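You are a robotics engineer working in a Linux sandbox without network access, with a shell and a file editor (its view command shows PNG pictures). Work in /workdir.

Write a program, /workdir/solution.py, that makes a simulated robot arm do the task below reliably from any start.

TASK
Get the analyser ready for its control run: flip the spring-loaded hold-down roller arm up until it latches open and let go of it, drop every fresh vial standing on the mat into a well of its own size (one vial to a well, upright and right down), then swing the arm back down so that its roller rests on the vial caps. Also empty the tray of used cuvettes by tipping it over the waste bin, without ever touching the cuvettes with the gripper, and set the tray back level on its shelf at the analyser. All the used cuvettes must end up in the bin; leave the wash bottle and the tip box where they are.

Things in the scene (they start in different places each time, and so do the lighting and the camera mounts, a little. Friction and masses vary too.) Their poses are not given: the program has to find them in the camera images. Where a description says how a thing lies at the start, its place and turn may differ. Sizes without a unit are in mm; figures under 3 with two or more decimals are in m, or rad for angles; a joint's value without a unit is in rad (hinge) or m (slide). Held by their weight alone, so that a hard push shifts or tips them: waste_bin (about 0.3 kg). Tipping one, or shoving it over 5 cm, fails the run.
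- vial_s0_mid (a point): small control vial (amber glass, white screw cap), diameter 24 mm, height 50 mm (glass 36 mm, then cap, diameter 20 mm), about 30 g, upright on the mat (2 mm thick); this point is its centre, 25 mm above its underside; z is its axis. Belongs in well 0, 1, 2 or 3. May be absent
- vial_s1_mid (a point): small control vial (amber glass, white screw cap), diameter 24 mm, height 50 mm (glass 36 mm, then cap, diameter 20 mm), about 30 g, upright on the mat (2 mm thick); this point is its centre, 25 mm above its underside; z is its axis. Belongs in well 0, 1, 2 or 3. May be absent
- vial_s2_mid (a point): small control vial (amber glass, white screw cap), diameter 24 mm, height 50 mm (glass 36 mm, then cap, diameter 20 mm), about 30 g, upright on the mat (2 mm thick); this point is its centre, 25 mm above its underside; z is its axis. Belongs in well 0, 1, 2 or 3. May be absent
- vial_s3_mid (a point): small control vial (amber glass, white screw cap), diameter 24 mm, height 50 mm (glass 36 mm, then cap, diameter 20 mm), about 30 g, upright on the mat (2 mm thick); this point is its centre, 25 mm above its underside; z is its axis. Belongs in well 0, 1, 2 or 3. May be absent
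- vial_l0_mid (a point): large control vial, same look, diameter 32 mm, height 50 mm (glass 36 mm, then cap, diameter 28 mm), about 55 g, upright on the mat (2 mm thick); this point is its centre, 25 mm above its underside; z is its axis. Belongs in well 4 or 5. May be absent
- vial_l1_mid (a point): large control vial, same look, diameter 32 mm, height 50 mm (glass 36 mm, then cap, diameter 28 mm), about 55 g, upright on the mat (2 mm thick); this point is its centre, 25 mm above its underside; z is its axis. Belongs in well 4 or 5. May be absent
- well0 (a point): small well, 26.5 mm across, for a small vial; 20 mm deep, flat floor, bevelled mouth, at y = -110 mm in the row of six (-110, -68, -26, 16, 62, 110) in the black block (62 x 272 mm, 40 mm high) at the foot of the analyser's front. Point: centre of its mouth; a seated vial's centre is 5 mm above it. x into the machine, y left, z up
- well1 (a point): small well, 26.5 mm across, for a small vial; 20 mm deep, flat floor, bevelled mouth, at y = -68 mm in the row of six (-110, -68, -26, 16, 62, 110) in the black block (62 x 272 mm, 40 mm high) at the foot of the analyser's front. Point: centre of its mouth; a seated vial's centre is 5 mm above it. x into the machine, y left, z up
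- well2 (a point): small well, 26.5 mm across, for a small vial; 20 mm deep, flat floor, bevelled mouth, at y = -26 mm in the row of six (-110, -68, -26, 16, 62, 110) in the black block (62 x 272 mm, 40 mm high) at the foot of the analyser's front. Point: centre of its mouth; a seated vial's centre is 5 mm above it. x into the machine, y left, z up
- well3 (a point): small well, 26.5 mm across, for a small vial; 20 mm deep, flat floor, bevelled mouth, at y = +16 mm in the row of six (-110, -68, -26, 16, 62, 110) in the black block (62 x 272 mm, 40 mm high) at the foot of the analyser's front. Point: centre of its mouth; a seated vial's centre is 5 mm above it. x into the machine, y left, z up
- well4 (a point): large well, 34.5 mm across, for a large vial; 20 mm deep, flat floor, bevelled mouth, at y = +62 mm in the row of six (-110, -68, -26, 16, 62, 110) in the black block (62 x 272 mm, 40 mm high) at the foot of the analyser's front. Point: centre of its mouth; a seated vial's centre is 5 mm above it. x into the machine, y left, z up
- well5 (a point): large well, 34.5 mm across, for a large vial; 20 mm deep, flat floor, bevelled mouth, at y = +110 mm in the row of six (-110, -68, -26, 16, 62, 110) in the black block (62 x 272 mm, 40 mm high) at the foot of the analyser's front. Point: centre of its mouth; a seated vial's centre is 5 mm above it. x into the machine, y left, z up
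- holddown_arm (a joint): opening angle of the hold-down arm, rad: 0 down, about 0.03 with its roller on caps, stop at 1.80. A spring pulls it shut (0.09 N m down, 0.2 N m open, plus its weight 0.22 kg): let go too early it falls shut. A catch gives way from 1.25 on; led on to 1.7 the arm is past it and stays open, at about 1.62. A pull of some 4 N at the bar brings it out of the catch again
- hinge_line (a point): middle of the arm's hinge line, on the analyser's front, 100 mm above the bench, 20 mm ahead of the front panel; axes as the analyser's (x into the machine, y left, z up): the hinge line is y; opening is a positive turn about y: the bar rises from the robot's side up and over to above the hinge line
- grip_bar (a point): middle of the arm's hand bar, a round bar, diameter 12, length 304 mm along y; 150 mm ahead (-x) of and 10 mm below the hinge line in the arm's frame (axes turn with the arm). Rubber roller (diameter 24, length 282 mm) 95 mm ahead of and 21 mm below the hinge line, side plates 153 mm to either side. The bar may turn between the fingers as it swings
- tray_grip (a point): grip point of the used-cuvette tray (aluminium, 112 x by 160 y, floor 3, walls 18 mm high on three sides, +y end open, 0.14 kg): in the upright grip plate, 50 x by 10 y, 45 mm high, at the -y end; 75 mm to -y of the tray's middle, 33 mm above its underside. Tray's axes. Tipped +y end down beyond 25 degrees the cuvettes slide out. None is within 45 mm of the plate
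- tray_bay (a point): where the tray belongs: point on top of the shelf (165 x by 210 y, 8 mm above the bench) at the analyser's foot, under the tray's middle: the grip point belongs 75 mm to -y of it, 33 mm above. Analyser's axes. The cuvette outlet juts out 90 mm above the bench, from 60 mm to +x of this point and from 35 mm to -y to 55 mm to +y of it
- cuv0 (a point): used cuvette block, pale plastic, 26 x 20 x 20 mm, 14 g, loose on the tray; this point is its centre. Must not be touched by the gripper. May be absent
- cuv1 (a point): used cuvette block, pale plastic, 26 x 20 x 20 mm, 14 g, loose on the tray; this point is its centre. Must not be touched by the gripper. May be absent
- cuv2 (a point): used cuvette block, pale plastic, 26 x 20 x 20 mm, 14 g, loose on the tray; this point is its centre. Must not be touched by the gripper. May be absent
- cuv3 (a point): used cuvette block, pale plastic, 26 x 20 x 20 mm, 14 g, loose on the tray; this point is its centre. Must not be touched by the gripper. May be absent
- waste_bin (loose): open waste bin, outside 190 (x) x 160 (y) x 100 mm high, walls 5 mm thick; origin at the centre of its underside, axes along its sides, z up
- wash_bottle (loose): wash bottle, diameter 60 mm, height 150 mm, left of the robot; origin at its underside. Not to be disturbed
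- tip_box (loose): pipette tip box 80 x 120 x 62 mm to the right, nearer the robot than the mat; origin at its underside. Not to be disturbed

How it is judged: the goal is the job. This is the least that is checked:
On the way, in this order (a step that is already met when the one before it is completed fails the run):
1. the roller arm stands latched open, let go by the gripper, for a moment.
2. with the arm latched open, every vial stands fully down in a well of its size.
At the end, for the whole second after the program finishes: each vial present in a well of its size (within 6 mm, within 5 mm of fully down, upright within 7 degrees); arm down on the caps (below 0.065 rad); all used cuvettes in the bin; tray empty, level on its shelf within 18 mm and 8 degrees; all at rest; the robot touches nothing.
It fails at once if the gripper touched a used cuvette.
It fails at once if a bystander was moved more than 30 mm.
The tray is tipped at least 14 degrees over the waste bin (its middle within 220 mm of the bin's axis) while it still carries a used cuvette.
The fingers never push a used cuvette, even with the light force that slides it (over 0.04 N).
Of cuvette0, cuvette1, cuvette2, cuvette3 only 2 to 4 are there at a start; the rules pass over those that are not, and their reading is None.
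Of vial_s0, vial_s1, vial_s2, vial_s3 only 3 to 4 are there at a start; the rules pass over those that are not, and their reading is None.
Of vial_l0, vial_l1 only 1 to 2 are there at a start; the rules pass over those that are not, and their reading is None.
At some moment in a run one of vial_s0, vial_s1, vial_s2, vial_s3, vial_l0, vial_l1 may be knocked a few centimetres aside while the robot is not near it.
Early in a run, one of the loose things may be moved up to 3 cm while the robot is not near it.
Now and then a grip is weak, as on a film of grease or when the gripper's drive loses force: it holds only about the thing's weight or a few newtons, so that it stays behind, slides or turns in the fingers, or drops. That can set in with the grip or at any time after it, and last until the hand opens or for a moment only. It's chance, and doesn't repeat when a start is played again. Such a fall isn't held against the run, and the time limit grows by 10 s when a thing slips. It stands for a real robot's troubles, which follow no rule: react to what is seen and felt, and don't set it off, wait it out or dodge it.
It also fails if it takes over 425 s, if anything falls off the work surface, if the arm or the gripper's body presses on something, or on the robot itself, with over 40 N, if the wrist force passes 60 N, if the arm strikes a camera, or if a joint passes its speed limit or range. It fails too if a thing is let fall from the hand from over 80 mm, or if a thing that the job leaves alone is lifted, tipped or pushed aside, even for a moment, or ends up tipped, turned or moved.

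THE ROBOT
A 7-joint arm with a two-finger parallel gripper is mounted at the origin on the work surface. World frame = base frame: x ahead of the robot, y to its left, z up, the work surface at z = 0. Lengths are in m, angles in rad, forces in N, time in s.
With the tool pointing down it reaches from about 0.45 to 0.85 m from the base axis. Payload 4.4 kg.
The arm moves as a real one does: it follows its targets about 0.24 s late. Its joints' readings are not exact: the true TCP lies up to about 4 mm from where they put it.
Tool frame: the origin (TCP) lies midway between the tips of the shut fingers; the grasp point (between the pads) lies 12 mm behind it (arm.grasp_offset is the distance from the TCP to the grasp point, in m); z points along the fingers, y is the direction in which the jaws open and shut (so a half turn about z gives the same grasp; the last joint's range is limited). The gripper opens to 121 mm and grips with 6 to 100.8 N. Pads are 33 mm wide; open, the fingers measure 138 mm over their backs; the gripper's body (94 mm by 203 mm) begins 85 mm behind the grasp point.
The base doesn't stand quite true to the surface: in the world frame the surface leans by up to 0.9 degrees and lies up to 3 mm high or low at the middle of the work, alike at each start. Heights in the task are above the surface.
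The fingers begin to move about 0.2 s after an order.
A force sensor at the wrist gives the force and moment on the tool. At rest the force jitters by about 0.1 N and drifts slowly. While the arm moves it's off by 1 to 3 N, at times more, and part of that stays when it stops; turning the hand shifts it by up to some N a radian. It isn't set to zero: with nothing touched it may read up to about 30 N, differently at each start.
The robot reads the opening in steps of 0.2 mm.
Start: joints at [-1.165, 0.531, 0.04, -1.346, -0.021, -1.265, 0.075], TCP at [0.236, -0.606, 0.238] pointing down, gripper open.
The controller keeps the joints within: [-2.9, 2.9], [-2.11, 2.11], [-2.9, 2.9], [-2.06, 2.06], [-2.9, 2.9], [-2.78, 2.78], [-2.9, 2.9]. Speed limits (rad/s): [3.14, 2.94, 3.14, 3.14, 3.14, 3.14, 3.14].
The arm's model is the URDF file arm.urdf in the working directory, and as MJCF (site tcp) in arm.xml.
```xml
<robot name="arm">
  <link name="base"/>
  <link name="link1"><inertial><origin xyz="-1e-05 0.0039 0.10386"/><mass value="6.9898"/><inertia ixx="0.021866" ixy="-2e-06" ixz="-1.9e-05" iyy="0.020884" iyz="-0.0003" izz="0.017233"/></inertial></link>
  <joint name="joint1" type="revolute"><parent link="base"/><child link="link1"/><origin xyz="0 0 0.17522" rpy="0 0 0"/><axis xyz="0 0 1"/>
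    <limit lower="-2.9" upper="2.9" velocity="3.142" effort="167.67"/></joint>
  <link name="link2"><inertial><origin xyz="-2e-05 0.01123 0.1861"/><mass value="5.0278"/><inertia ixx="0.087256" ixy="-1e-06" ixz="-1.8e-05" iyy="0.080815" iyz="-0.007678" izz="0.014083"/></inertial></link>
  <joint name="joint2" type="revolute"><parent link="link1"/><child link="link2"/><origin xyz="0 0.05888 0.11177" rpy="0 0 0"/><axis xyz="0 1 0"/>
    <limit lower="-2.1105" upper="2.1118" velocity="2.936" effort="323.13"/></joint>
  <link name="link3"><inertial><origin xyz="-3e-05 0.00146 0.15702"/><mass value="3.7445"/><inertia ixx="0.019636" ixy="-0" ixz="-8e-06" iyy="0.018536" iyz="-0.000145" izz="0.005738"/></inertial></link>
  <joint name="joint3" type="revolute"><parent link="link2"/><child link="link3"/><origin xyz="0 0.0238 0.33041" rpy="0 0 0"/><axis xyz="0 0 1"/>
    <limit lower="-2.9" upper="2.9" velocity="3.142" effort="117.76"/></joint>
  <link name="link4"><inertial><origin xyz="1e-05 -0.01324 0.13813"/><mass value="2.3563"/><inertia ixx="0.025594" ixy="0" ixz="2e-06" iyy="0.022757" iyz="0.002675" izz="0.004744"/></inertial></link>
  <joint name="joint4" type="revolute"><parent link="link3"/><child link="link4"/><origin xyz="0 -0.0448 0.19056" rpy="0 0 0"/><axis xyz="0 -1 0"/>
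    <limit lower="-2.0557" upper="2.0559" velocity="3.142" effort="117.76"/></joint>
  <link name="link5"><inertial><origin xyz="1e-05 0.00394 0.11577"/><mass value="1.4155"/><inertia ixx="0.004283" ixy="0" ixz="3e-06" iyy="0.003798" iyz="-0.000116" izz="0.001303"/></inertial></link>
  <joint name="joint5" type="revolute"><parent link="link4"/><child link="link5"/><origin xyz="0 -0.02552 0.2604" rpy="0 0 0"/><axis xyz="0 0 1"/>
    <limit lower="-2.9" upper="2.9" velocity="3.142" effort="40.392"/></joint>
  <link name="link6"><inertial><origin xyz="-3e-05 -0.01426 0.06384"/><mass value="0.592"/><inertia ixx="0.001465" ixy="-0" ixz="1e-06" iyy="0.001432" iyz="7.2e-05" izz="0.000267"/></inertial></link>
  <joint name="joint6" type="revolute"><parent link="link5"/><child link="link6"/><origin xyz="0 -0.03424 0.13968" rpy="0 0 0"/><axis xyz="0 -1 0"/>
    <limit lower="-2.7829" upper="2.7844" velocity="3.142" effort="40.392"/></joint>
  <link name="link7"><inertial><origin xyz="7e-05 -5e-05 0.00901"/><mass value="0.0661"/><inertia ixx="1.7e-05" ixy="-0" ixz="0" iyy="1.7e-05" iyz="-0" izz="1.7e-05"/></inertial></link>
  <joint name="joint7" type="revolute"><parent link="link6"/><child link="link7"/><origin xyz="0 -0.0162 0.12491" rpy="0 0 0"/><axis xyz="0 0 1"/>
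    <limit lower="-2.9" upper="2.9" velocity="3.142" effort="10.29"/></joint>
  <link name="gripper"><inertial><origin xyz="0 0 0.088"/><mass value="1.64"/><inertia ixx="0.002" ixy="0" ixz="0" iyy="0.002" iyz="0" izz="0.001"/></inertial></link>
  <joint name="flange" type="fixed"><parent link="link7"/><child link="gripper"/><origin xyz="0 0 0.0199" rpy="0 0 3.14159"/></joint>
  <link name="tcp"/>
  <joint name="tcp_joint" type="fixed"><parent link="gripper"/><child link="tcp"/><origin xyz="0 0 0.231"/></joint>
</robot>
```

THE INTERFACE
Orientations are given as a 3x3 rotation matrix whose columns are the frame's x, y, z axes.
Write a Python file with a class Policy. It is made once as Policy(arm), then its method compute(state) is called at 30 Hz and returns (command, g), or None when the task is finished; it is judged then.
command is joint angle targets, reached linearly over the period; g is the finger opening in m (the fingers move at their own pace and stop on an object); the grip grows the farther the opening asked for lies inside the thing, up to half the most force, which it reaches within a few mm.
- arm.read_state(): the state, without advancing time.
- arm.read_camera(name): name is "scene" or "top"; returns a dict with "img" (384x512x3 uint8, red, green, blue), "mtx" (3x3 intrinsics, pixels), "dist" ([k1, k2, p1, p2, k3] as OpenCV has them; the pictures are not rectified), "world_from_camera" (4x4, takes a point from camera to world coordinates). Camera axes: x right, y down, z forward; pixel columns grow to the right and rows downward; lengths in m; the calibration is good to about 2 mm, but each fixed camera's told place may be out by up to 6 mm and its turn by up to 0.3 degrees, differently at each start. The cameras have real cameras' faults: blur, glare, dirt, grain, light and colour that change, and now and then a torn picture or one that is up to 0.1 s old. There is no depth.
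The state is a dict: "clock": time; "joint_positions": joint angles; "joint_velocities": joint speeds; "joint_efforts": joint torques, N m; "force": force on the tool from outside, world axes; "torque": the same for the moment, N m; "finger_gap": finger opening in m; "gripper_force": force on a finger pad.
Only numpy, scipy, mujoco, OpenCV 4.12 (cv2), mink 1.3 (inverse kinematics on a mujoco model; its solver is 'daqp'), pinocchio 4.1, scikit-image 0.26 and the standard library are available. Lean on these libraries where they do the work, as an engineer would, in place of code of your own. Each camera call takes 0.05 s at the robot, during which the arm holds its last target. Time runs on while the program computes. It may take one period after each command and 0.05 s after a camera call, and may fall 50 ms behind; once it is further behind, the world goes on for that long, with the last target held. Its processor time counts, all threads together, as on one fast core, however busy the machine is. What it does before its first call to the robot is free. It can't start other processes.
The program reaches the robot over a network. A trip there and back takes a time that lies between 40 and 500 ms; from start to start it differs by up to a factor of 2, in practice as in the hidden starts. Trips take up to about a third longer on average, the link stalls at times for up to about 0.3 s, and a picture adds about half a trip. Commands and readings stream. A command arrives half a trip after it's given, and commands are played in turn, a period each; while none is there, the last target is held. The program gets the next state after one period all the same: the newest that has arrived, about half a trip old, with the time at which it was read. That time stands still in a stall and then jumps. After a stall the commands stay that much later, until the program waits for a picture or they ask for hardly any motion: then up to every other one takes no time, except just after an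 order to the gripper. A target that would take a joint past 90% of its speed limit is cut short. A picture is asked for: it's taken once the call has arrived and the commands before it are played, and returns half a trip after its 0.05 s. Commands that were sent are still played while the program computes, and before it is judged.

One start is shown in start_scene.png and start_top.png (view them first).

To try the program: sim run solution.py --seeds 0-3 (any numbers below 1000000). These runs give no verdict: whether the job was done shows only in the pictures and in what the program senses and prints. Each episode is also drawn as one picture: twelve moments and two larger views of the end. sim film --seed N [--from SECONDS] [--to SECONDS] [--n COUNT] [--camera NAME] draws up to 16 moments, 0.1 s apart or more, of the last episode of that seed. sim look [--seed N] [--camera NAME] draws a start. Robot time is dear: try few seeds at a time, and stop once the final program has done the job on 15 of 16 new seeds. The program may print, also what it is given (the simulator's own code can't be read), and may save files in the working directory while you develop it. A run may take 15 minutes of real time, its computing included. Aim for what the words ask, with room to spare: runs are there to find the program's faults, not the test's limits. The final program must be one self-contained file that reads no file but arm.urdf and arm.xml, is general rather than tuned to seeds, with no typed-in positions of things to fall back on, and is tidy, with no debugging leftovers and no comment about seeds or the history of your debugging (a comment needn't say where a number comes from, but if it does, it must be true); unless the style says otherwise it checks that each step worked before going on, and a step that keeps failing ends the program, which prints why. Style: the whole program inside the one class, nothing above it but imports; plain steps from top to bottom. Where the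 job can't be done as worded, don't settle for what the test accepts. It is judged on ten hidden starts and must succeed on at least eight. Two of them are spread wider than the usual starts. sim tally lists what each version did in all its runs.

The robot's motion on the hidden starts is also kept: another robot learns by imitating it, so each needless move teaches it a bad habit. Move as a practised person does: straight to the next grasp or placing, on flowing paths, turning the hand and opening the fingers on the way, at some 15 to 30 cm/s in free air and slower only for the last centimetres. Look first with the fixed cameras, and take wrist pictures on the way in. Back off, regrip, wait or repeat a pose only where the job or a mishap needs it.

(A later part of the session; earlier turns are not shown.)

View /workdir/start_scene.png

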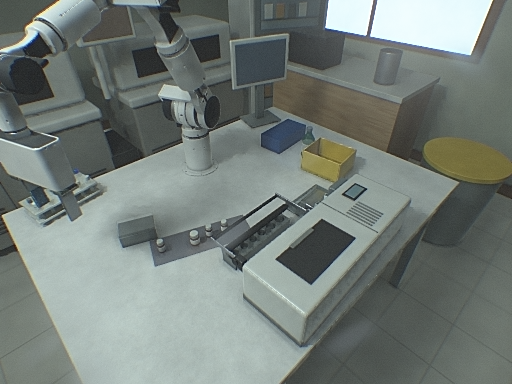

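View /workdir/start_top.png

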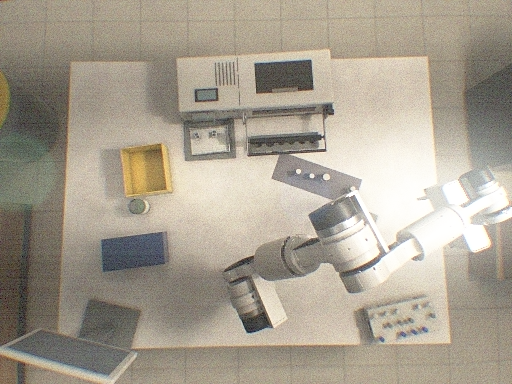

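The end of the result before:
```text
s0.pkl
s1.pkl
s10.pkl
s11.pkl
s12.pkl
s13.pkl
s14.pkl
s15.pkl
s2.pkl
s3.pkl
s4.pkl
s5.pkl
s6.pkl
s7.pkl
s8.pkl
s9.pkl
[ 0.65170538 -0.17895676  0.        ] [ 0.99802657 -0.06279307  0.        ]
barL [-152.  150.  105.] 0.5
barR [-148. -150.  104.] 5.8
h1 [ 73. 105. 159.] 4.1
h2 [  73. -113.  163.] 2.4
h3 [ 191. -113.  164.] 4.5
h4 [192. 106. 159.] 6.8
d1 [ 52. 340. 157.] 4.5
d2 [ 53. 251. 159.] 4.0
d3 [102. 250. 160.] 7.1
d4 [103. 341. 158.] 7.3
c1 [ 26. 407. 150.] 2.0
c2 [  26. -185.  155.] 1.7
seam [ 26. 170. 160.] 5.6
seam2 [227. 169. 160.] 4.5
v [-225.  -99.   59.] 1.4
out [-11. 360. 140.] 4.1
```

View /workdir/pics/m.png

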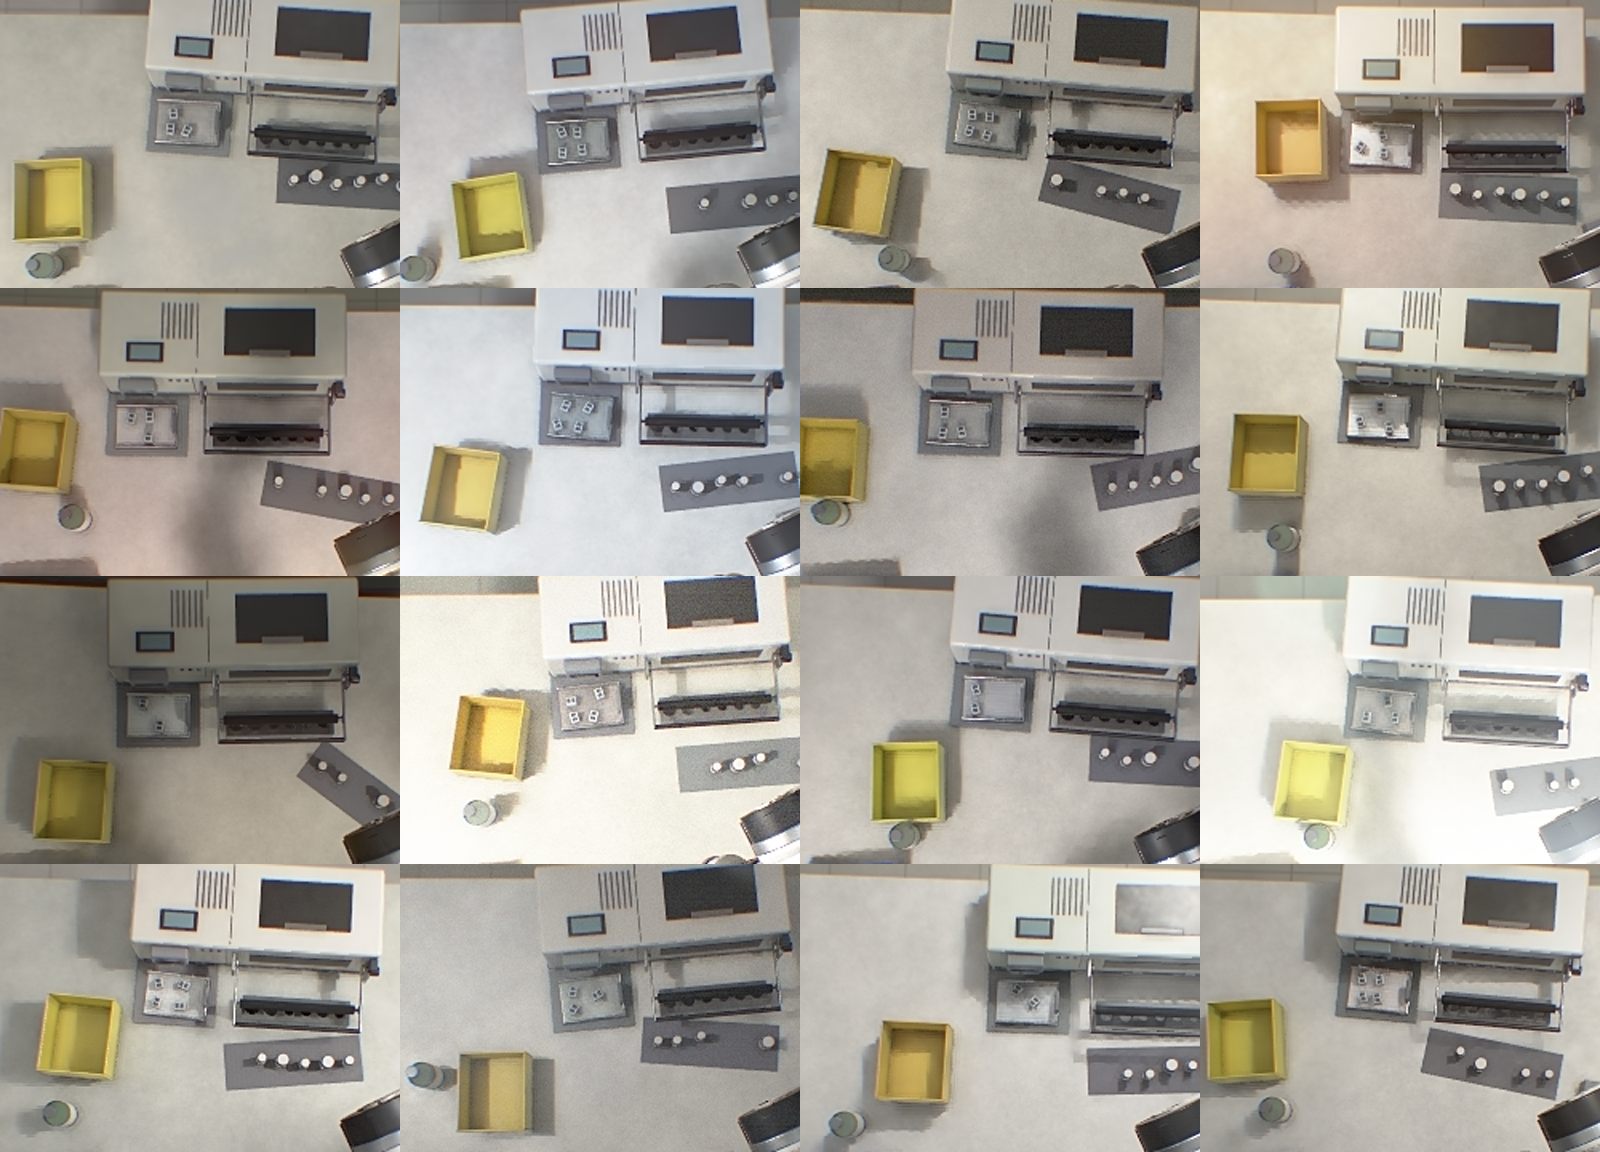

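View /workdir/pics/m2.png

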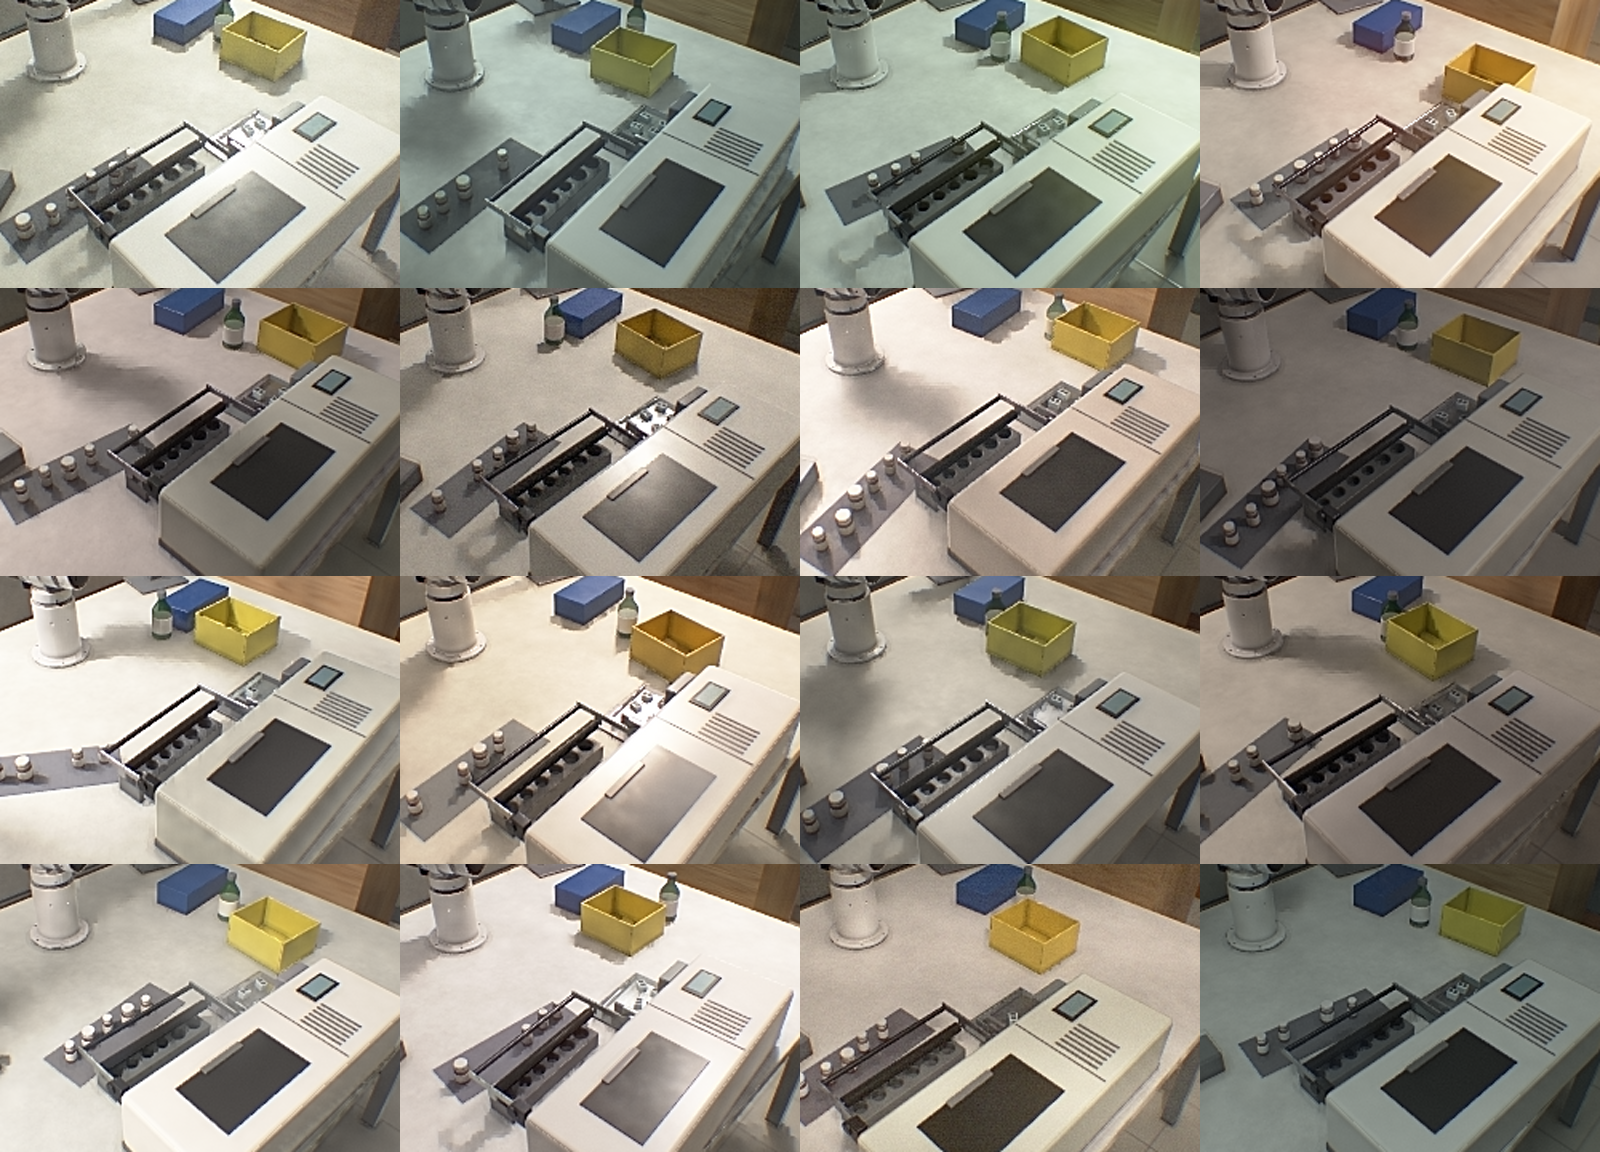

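```bash
cd /workdir/dev; cat > fit.py <<'E'
from u import *
from scipy.spatial.transform import Rotation as Rot
from scipy.optimize import least_squares
def gray(f): return np.log(f['img']@np.float32([.25,.5,.25])+12)
def samp(g,uv):
    sh=uv.shape[:-1]; uv=uv.reshape(-1,uv.shape[-2],2).astype(np.float32)
    return cv2.remap(g,uv,None,cv2.INTER_LINEAR,borderMode=cv2.BORDER_REPLICATE).reshape(sh+g.shape[2:])
def seg(a,b,n,kind):
    a,b=np.array(a,float),np.array(b,float); t=(np.arange(n)+.5)/n*.88+.06
    return np.c_[a+np.outer(t,b-a),np.tile((b-a)/np.linalg.norm(b-a),(n,1)),np.full(n,kind)]
def rect(x0,x1,y0,y1,z,n,kind):
    c=[(x0,y0,z),(x1,y0,z),(x1,y1,z),(x0,y1,z)]
    return np.vstack([seg(c[i],c[(i+1)%4],n,kind) for i in range(4)])
def pose(p):
    c,s=np.cos(p[2]),np.sin(p[2]); return np.array([[c,-s,0],[s,c,0],[0,0,1]]),np.array([p[0],p[1],0])
def place(M,p):
    R,t=pose(p); return M[:,:3]@R.T+t, M[:,3:6]@R.T
def normals(f,P,T):
    u=proj(f,P); d=proj(f,P+1e-3*T)-u; d/=np.linalg.norm(d,axis=-1,keepdims=True)
    return u,np.stack([-d[...,1],d[...,0]],-1)   # points to the right of travel seen from above
def coarse(f,M):
    g=cv2.GaussianBlur(gray(f),(0,0),1.5); G=np.dstack([cv2.Sobel(g,-1,1,0),cv2.Sobel(g,-1,0,1)])/8
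    G=G/np.sqrt((G**2).sum(2,keepdims=True)+.03**2)
    xs,ys=np.meshgrid(np.arange(.5,.85,.006),np.arange(-.35,.15,.006)); O=np.c_[xs.ravel(),ys.ravel(),0*xs.ravel()]
    best=(-1,)
    for a in np.radians(np.arange(-20,20.1,2)):
        P,T=place(M,(0,0,a)); _,n=normals(f,P+O.mean(0),T)
        sc=((samp(G,proj(f,P[None]+O[:,None]))*n).sum(2)*M[:,6]).mean(1); i=sc.argmax()
        if sc[i]>best[0]: best=(sc[i],np.r_[O[i,:2],a])
    return best
def measure(f,P,T,kind,w,g=None):
    u,n=normals(f,P,T); s=np.arange(-w-1.5,w+1.51,.25); t=np.c_[n[:,1],-n[:,0]]
    g=f['g'] if g is None else g
    pr=sum(samp(g,u[:,None]+n[:,None]*s[:,None]+k*t[:,None]) for k in (-.8,0,.8))/3
    e=pr[:,9:-3]-pr[:,3:-9]; r=(pr[:,12:]+pr[:,:-12])/2-pr[:,6:-6]; k=kind[:,None]
    v=np.where(k==0,abs(e),np.where(abs(k)==1,e*k,r*k/2)); s=s[6:-6]
    i=v.argmax(1); ok=(i>0)&(i<len(s)-1); i=np.clip(i,1,len(s)-2); j=np.arange(len(i))
    a,b,c=v[j,i-1],v[j,i],v[j,i+1]; off=s[i]+.25*.5*(a-c)/np.minimum(a-2*b+c,-1e-6)*ok
    return u+n*off[:,None],n,np.clip(b/12,0,1)*ok
def corr(f,c):
    f=dict(f); T=f['world_from_camera'].copy(); T[:3,:3]=T[:3,:3]@Rot.from_rotvec(c[3:]).as_matrix(); T[:3,3]+=c[:3]; f['world_from_camera']=T; return f
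def ortho(f,p,z,xr,yr,res=.0005,img=None):
    X,Y=np.meshgrid(np.arange(xr[1],xr[0],-res),np.arange(yr[1],yr[0],-res),indexing='ij'); R,t=pose(p)
    return samp(f['img'] if img is None else img,proj(f,np.stack([X,Y,X*0+z],-1)@R.T+t))
def grid(im,xr,yr,res=.0005,step=.02):
    im=np.clip(im,0,255).astype(np.uint8).copy()
    for x in np.arange(np.ceil(xr[0]/step)*step,xr[1],step):
        r=int(round((xr[1]-x)/res)); cv2.line(im,(0,r),(12,r),(255,0,0)); cv2.putText(im,'%d'%round(x*1e3),(14,r+4),0,.4,(255,0,0))
    for y in np.arange(np.ceil(yr[0]/step)*step,yr[1],step):
        r=int(round((yr[1]-y)/res)); cv2.line(im,(r,0),(r,12),(255,0,0)); cv2.putText(im,'%d'%round(y*1e3),(r-12,24),0,.35,(255,0,0))
    return im
E
cat > a1.py <<'E'
from fit import *
H=.156
M=np.vstack([rect(.073,.191,-.11,.11,H,6,1),rect(.052,.102,.25,.34,H,3,1)])
M2=np.vstack([rect(.073,.191,-.11,.11,H,14,1),rect(.052,.102,.25,.34,H,6,1),seg((.03,.17,H),(.22,.17,H),10,2),seg((-.15,-.15,.094),(-.15,.15,.094),20,2)])
out={}
for s in range(16):
    d=load('s%d'%s)
    for f in d.values(): f['g']=f['img']@np.float32([.25,.5,.25])
    sc,p=coarse(d['top'],M); x=np.r_[p,np.zeros(12)]
    for w in (5,3,2,1.5):
        ms=[measure(corr(f,x[3+6*i:9+6*i]),*place(M2,x),M2[:,6],w) for i,f in enumerate(d.values())]
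        def res(x):
            r=[((proj(corr(f,x[3+6*i:9+6*i]),place(M2,x)[0])-m[0])*m[1]).sum(1)*m[2]/.3 for i,(f,m) in enumerate(zip(d.values(),ms))]
            return np.concatenate(r+[x[3:]/np.tile([.004]*3+[.003]*3,2)])
        o=least_squares(res,x,loss='soft_l1',x_scale=.003); x=o.x
    print(s,round(sc,2),x[:3].round(3),(x[3:]*1e3).round(1),round(o.cost)); out[s]=x
pickle.dump(out,open('a1.pkl','wb'))
for name,z,xr,yr in (('lid',H,(-.03,.3),(-.22,.45)),('low',.044,(-.2,.05),(-.22,.45)),('shelf',.012,(-.2,.05),(-.22,.45))):
    ims=[]
    for i,c in enumerate(('scene','top')):
        a=[ortho(corr(load('s%d'%s)[c],out[s][3+6*i:9+6*i]),out[s],z,xr,yr) for s in range(16)]
        ims.append(grid(np.mean([x/x.mean()*130 for x in a],0),xr,yr))
    save(name,np.vstack(ims))
E
python a1.py
```

View /workdir/pics/lid.png

View /workdir/pics/low.png

```text
0 0.98 [ 0.651 -0.185 -0.083] [ -3.3   3.1  -6.8  -0.7  -2.3   2.2   3.3  -3.1 -19.5  -1.2   2.3   0.2] 100
1 0.97 [ 0.659 -0.151  0.071] [ -5.7   4.4  -0.1   4.4  -4.5   4.    5.7  -4.4 -11.6  -0.6   5.6   0.3] 103
2 0.98 [ 0.64  -0.181 -0.068] [ -1.1   2.2  -0.9   3.6  -7.1   6.1   1.1  -2.2 -17.1  -5.2   0.8   0.8] 121
3 0.96 [ 0.625 -0.153  0.013] [ -1.2  -0.7   1.3   6.7  -5.3   4.5   1.2   0.7 -19.9  -0.8   0.6  -0.5] 129
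4 0.98 [ 0.645 -0.069 -0.001] [-2.3 -0.3 -2.5  0.7 -1.3  1.2  2.3  0.3 -1.5 -0.   1.5 -0.9] 109
5 0.97 [ 0.659 -0.158 -0.036] [ -5.6   1.3   0.1   2.    0.5   1.2   5.6  -1.3 -13.8  -0.6   1.9  -2.7] 85
6 0.97 [ 0.639 -0.103 -0.015] [-2.3  0.6 -1.4  2.9 -6.1  0.3  2.3 -0.6 -7.3 -2.5  0.5  1.5] 112
7 0.97 [ 0.647 -0.155 -0.042] [ -3.3   1.4   1.7   1.4 -10.4   1.1   3.3  -1.4 -17.1  -3.5   1.7   1.1] 91
8 0.97 [ 0.645 -0.092  0.045] [ -5.2  -0.2   0.6   7.6  -1.9  -1.7   5.2   0.2 -12.9  -1.1  -0.1   0.8] 111
9 0.96 [ 0.669 -0.184  0.041] [ -1.1   1.7  -2.    1.   -3.1   5.6   1.1  -1.7 -15.8  -2.6   1.7   0.3] 88
10 0.98 [ 0.661 -0.186 -0.059] [-3.   0.7 -4.3  4.8 -6.5  3.3  3.  -0.7 -7.4 -1.6  0.4  0. ] 132
11 0.96 [ 0.633 -0.174 -0.073] [-2.3  2.5 -0.7  4.5 -4.3  0.   2.3 -2.5 -3.1 -1.8  0.9  2.9] 129
12 0.98 [ 0.642 -0.147 -0.055] [ -2.6   1.6   0.9  10.   -3.6   4.    2.6  -1.6 -15.1  -1.    1.6  -0.1] 116
13 0.96 [ 0.661 -0.181  0.077] [ -1.2   2.2  -1.9   6.4  -5.2   3.1   1.2  -2.2 -17.9  -4.3   1.6   1. ] 124
14 0.79 [ 0.63  -0.281 -0.015] [ -3.7   4.2  -1.8   2.   -9.5   6.2   3.7  -4.2 -26.1  -2.    3.2   0.7] 112
15 0.97 [ 0.648 -0.157 -0.074] [ -3.5   4.1   0.1   3.5  -8.6   3.6   3.5  -4.1 -17.1  -1.5   3.1   1. ] 107
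```

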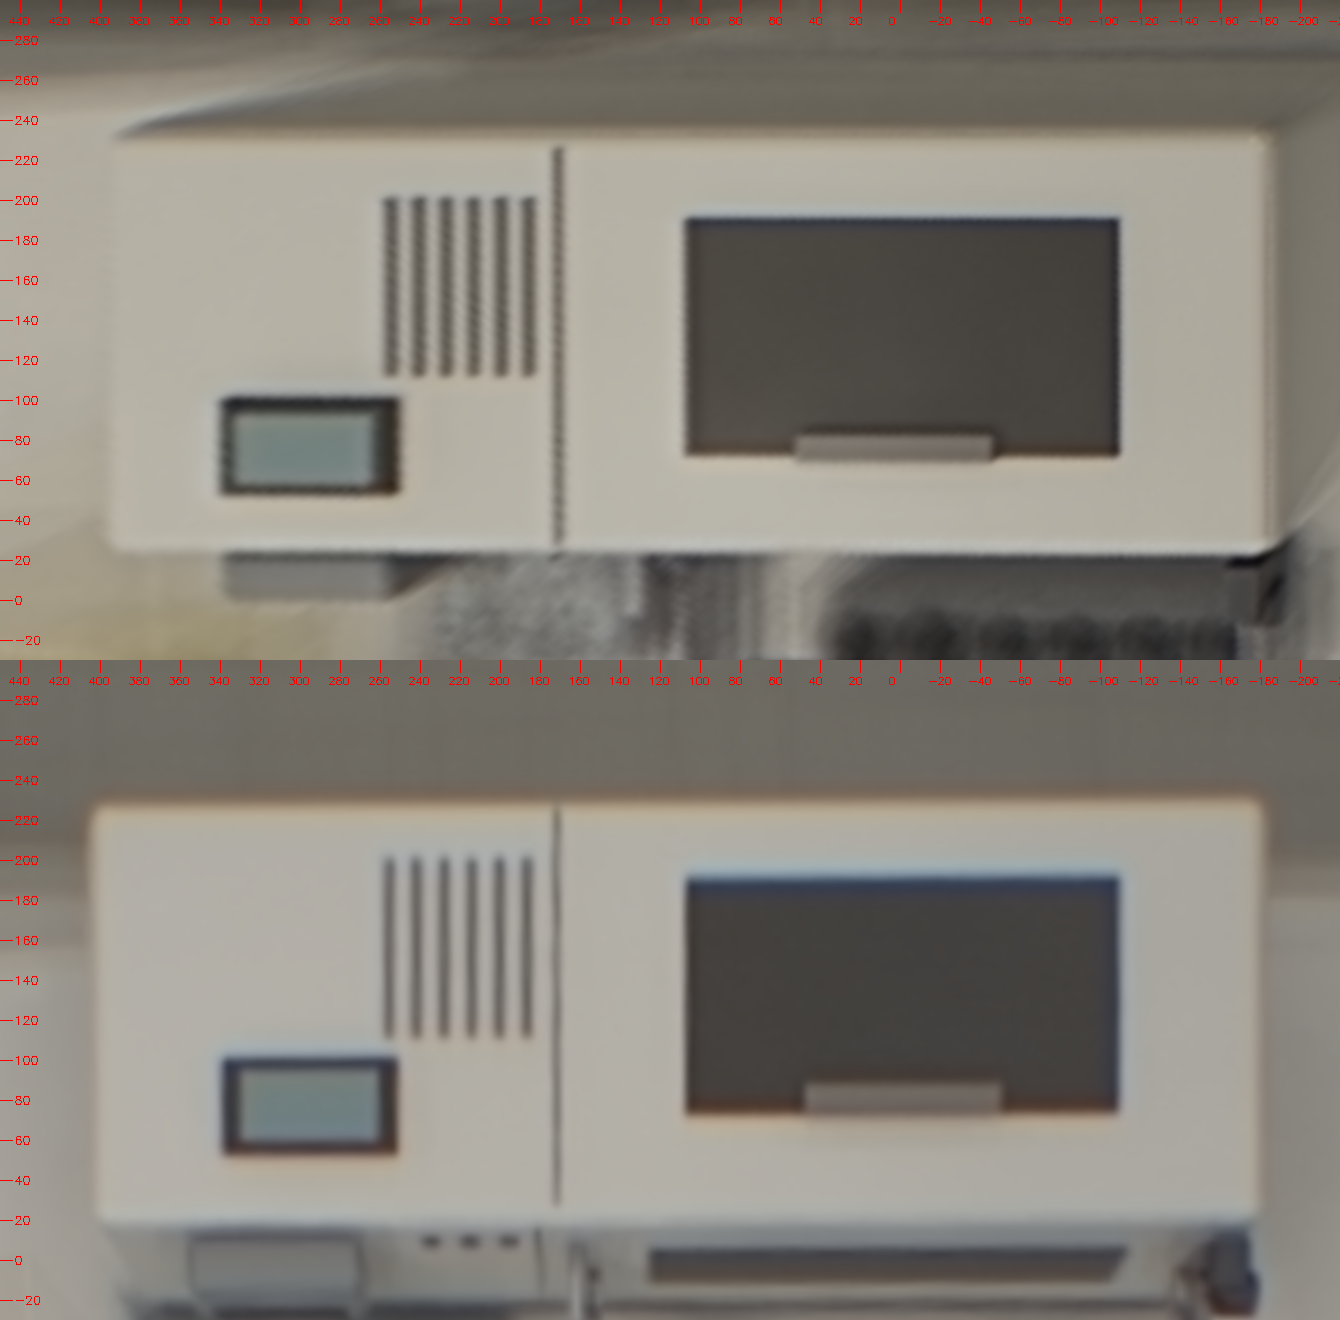

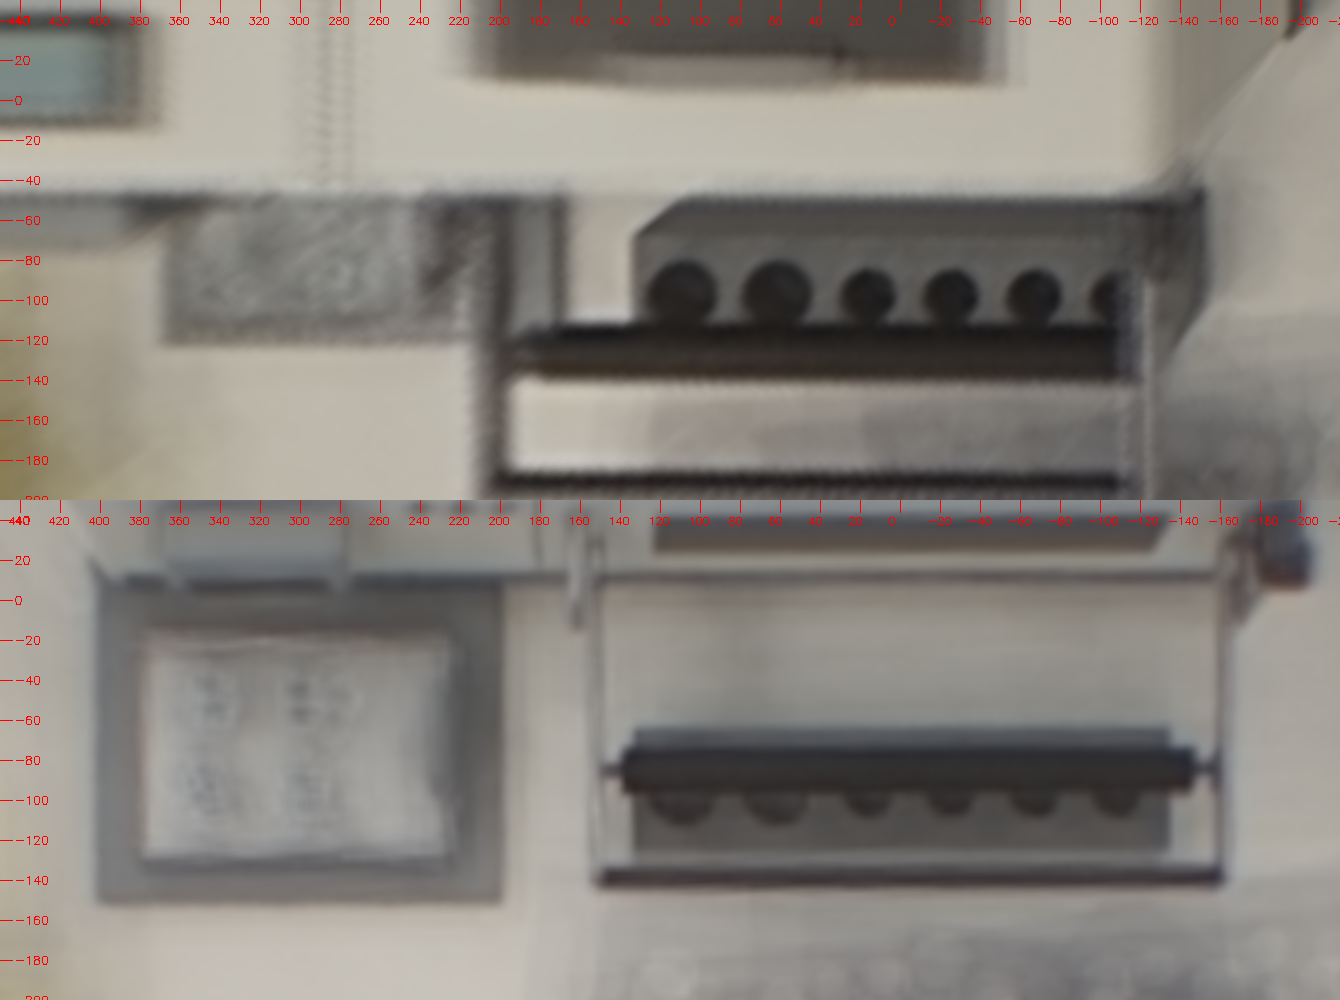

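```bash
cd /workdir/dev; cat > a2.py <<'E'
from fit import *
from scipy.sparse import lil_matrix
names='hx0 hx1 hy0 hy1 H dx0 dx1 dy0 dy1 seam v0 vp sx sy row h sx_ sy_ ft fs barz'.split()
g0=np.array([.073,.191,-.11,.11,.152,.052,.102,.25,.34,.17,.185,.014,-.065,.30,-.095,.003,0,0,0,0,.09])
W=[(-.11,.01325),(-.068,.01325),(-.026,.01325),(.016,.01325),(.062,.01725),(.11,.01725)]
def arc(x,y,z,r,a0,a1,n,kind):
    a=np.radians(np.linspace(a0,a1,n)); return np.c_[x+r*np.cos(a),y+r*np.sin(a),z+0*a,-np.sin(a),np.cos(a),0*a,kind+0*a]
def model(g,c):
    q=dict(zip(names,g)); H=q['H']
    h=rect(q['hx0'],q['hx1'],q['hy0'],q['hy1'],H,14,1); h=h[~((h[:,0]<.075+q['hx0']-.073)&(np.arange(56)>=45)&(np.arange(56)<53))]
    L=[h,rect(q['dx0'],q['dx1'],q['dy0'],q['dy1'],H+.001,6,1),seg((.03,q['seam'],H),(.22,q['seam'],H),8,2),seg((-.15,-.14,q['barz']),(-.15,.14,q['barz']),16,2)]
    L+=[seg((.115,q['v0']+i*q['vp'],H),(.195,q['v0']+i*q['vp'],H),3,2) for i in range(6)]
    r=q['row']
    if c=='top':
        L+=[seg((r-.031,.136,.04),(r-.031,-.136,.04),10,1),seg((r+.031,-.136,.04),(r+.031,.136,.04),10,1),seg((r-.031,-.136,.04),(r,-.136,.04),3,1),seg((r,.136,.04),(r-.031,.136,.04),3,1)]
        s=rect(q['sx']-.0825,q['sx']+.0825,q['sy']-.105,q['sy']+.105,.008,8,1); L+=[s[:6],s[18:]]
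        L+=[arc(r,y,.04,R+.001,130,230,3,1) for y,R in W]
    else:
        L+=[arc(r,y,.04,R+.001,-110,110,7,1) for y,R in W[1:]]
    return np.vstack(L)
def place2(M,p,g):
    P,T=place(M,p); R=Rot.from_rotvec([g[17],-g[16],0]).as_matrix(); o=np.array([.6,0,0])
    return (P-o)@R.T+o+[0,0,g[15]],T@R.T
def cam(f,c,g,i):
    f=corr(f,c); K=f['mtx'].copy(); K[[0,1],[0,1]]*=1+g[19-i]; f['mtx']=K; return f
if __name__=='__main__':
  D=[load('s%d'%s) for s in range(16)]; o=pickle.load(open('a1.pkl','rb'))
  for d in D:
    for f in d.values(): f['g']=f['img']@np.float32([.25,.5,.25])
  X=np.array([np.r_[o[s],0,0] for s in range(16)]); g=g0.copy(); ng=len(g)
  for w in (2,1.5,1.5):
    ms=[[measure(cam(f,x[3+6*i:9+6*i],g,i),*place2(model(g,c),x,g),model(g,c)[:,6],w) for i,(c,f) in enumerate(d.items())] for d,x in zip(D,X)]
    def parts(v):
        g=v[:ng]; Ms=[model(g,c) for c in ('scene','top')]; out=[]
        for d,x,mm in zip(D,v[ng:].reshape(16,-1),ms):
            r=[(((proj(cam(f,x[3+6*i:9+6*i],g,i),place2(M,x,g)[0])-m[0])*m[1]).sum(1)+x[15+i]*(M[:,6]==1))*m[2]/.2 for i,(f,m,M) in enumerate(zip(d.values(),mm,Ms))]
            out.append(np.concatenate(r+[x[3:15]/np.tile([.0035]*3+[.002]*3,2),x[15:]/.3]))
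        return out
    res=lambda v:np.concatenate(parts(v)+[(v[:ng]-g0)/np.r_[[.02]*14,.0001,.02,.02,.02,.003,.003,.0001]])
    v=np.r_[g,X.ravel()]; n=len(parts(v)[0])
    def jac(v):
        r0=res(v); J=np.zeros((len(r0),len(v)))
        for k in range(ng): u=v.copy();u[k]+=1e-6; J[:,k]=(res(u)-r0)/1e-6
        for k in range(17):
            u=v.copy();u[ng+k::17]+=1e-6; dd=(res(u)-r0)/1e-6
            for s in range(16): J[s*n:(s+1)*n,ng+17*s+k]=dd[s*n:(s+1)*n]
        return r0,J
    for it in range(5):
        r,J=jac(v); wt=1/(1+(r/2)**2); 
        for s in range(16): wt[(s+1)*n-14:(s+1)*n]=1
        wt[-ng:]=1
        A=J.T@(J*wt[:,None]); v=v-np.linalg.solve(A,J.T@(wt*r))
    g=v[:ng]; X=v[ng:].reshape(16,-1); sd=np.sqrt(np.diag(np.linalg.inv(A)))
  print({k:(round(a*1e3,1),round(b*1e3,1)) for k,a,b in zip(names,g.tolist(),sd.tolist())}, np.median(abs(r)))
  np.set_printoptions(linewidth=200,suppress=True); print((X*1e3).round(1)); print((sd[ng:ng+17]*1e3).round(1))
  pickle.dump((g,X),open('a2.pkl','wb'))
E
python a2.py
```

```text
{'hx0': (73.7, 0.1), 'hx1': (194.4, 0.2), 'hy0': (-111.4, 0.1), 'hy1': (108.7, 0.1), 'H': (151.1, 0.2), 'dx0': (53.7, 0.2), 'dx1': (104.7, 0.1), 'dy0': (251.8, 0.2), 'dy1': (342.5, 0.2), 'seam': (172.6, 0.1), 'v0': (187.4, 0.2), 'vp': (13.9, 0.0), 'sx': (-65.4, 0.1), 'sy': (305.9, 0.2), 'row': (-95.6, 0.1), 'h': (-2.3, 1.2), 'sx_': (8.9, 0.7), 'sy_': (-3.0, 0.6), 'ft': (6.6, 1.0), 'fs': (-0.1, 1.2), 'barz': (88.7, 0.1)} 0.4927601472481334
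[[ 655.1 -184.   -80.8   -0.5    0.7   -4.5   -5.7   -0.    -3.5    0.6   -0.7   -0.2   -1.8    1.3    2.1  -12.  -152.5]
 [ 664.  -148.3   72.3   -3.8    3.     2.2   -1.6   -0.2   -1.1    3.8   -3.     4.5   -0.3    3.8    0.2  -51.9 -131.1]
 [ 646.5 -180.2  -65.     1.9   -0.8    0.1   -1.5   -2.2   -0.4   -1.9    0.8   -2.5   -2.9    0.6    2.1 -117.3 -137.9]
 [ 630.1 -150.8   13.8    0.8   -2.5    5.     0.2   -0.9    0.3   -0.9    2.5   -1.8   -0.2   -1.2    0.2  -85.9  -98.7]
 [ 650.5  -67.3    0.6    1.    -2.7   -2.6   -3.8    2.8   -3.3   -1.     2.8    6.7    4.     2.    -1.1 -123.2 -129.4]
 [ 662.1 -155.7  -34.8   -3.5   -0.9   -0.1   -0.8    3.7   -3.4    3.5    0.9    3.8   -1.5    0.3   -2.     2.2 -179.3]
 [ 645.3 -100.2  -14.7    0.1   -1.3   -2.7   -0.3   -0.3   -3.4   -0.1    1.3    1.9    1.3   -0.5    2.  -123.9 -115.4]
 [ 652.6 -150.9  -43.7   -1.9   -0.3    1.2   -2.2   -3.    -2.7    1.9    0.3    0.4   -3.1   -1.2    3.8  -88.3 -152.9]
 [ 650.2  -91.8   46.    -2.5   -3.3   -0.5    4.2    1.8   -5.4    2.5    3.3    0.     0.8    1.3    0.  -137.1  -58.8]
 [ 671.4 -182.1   42.8    1.5   -0.1   -1.4   -2.3   -0.7    0.5   -1.5    0.1    1.    -3.3    0.3    0.5   13.4 -174.9]
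 [ 666.  -185.6  -57.8   -0.3   -3.7   -2.7    0.5   -1.5   -0.4    0.3    3.7    4.2    1.1    2.4    0.1    0.   -98. ]
 [ 639.2 -173.   -71.6    0.1    0.    -1.     0.2    1.4   -4.8   -0.1   -0.     2.9    2.6    1.3    1.7 -169.8  -84.4]
 [ 645.6 -147.3  -52.7   -1.8   -1.     1.8    4.9   -0.4   -0.6    1.8    1.     1.2   -2.1    2.1   -0.3 -180.1 -181.3]
 [ 666.7 -179.3   77.4    1.5   -0.6    0.2    0.9   -0.4   -2.2   -1.5    0.6   -3.4   -2.2    1.3    1.7  -37.2  -95.4]
 [ 633.5 -275.8  -14.7   -3.1    4.4   -4.2    0.9   -2.6    2.4    3.2   -4.5   -6.3   -3.1   -2.4    1.4 -185.3  -83.7]
 [ 653.7 -154.6  -73.6   -2.     2.3   -1.7    0.6   -2.3   -0.9    2.    -2.3   -1.4   -0.6    1.1    2.5 -174.2 -133.6]]
[ 2.8  2.8  1.5  2.8  2.8  1.2  0.9  1.3  1.1  2.8  2.8  1.3  1.5  1.4  1.4 24.4 24.1]
```

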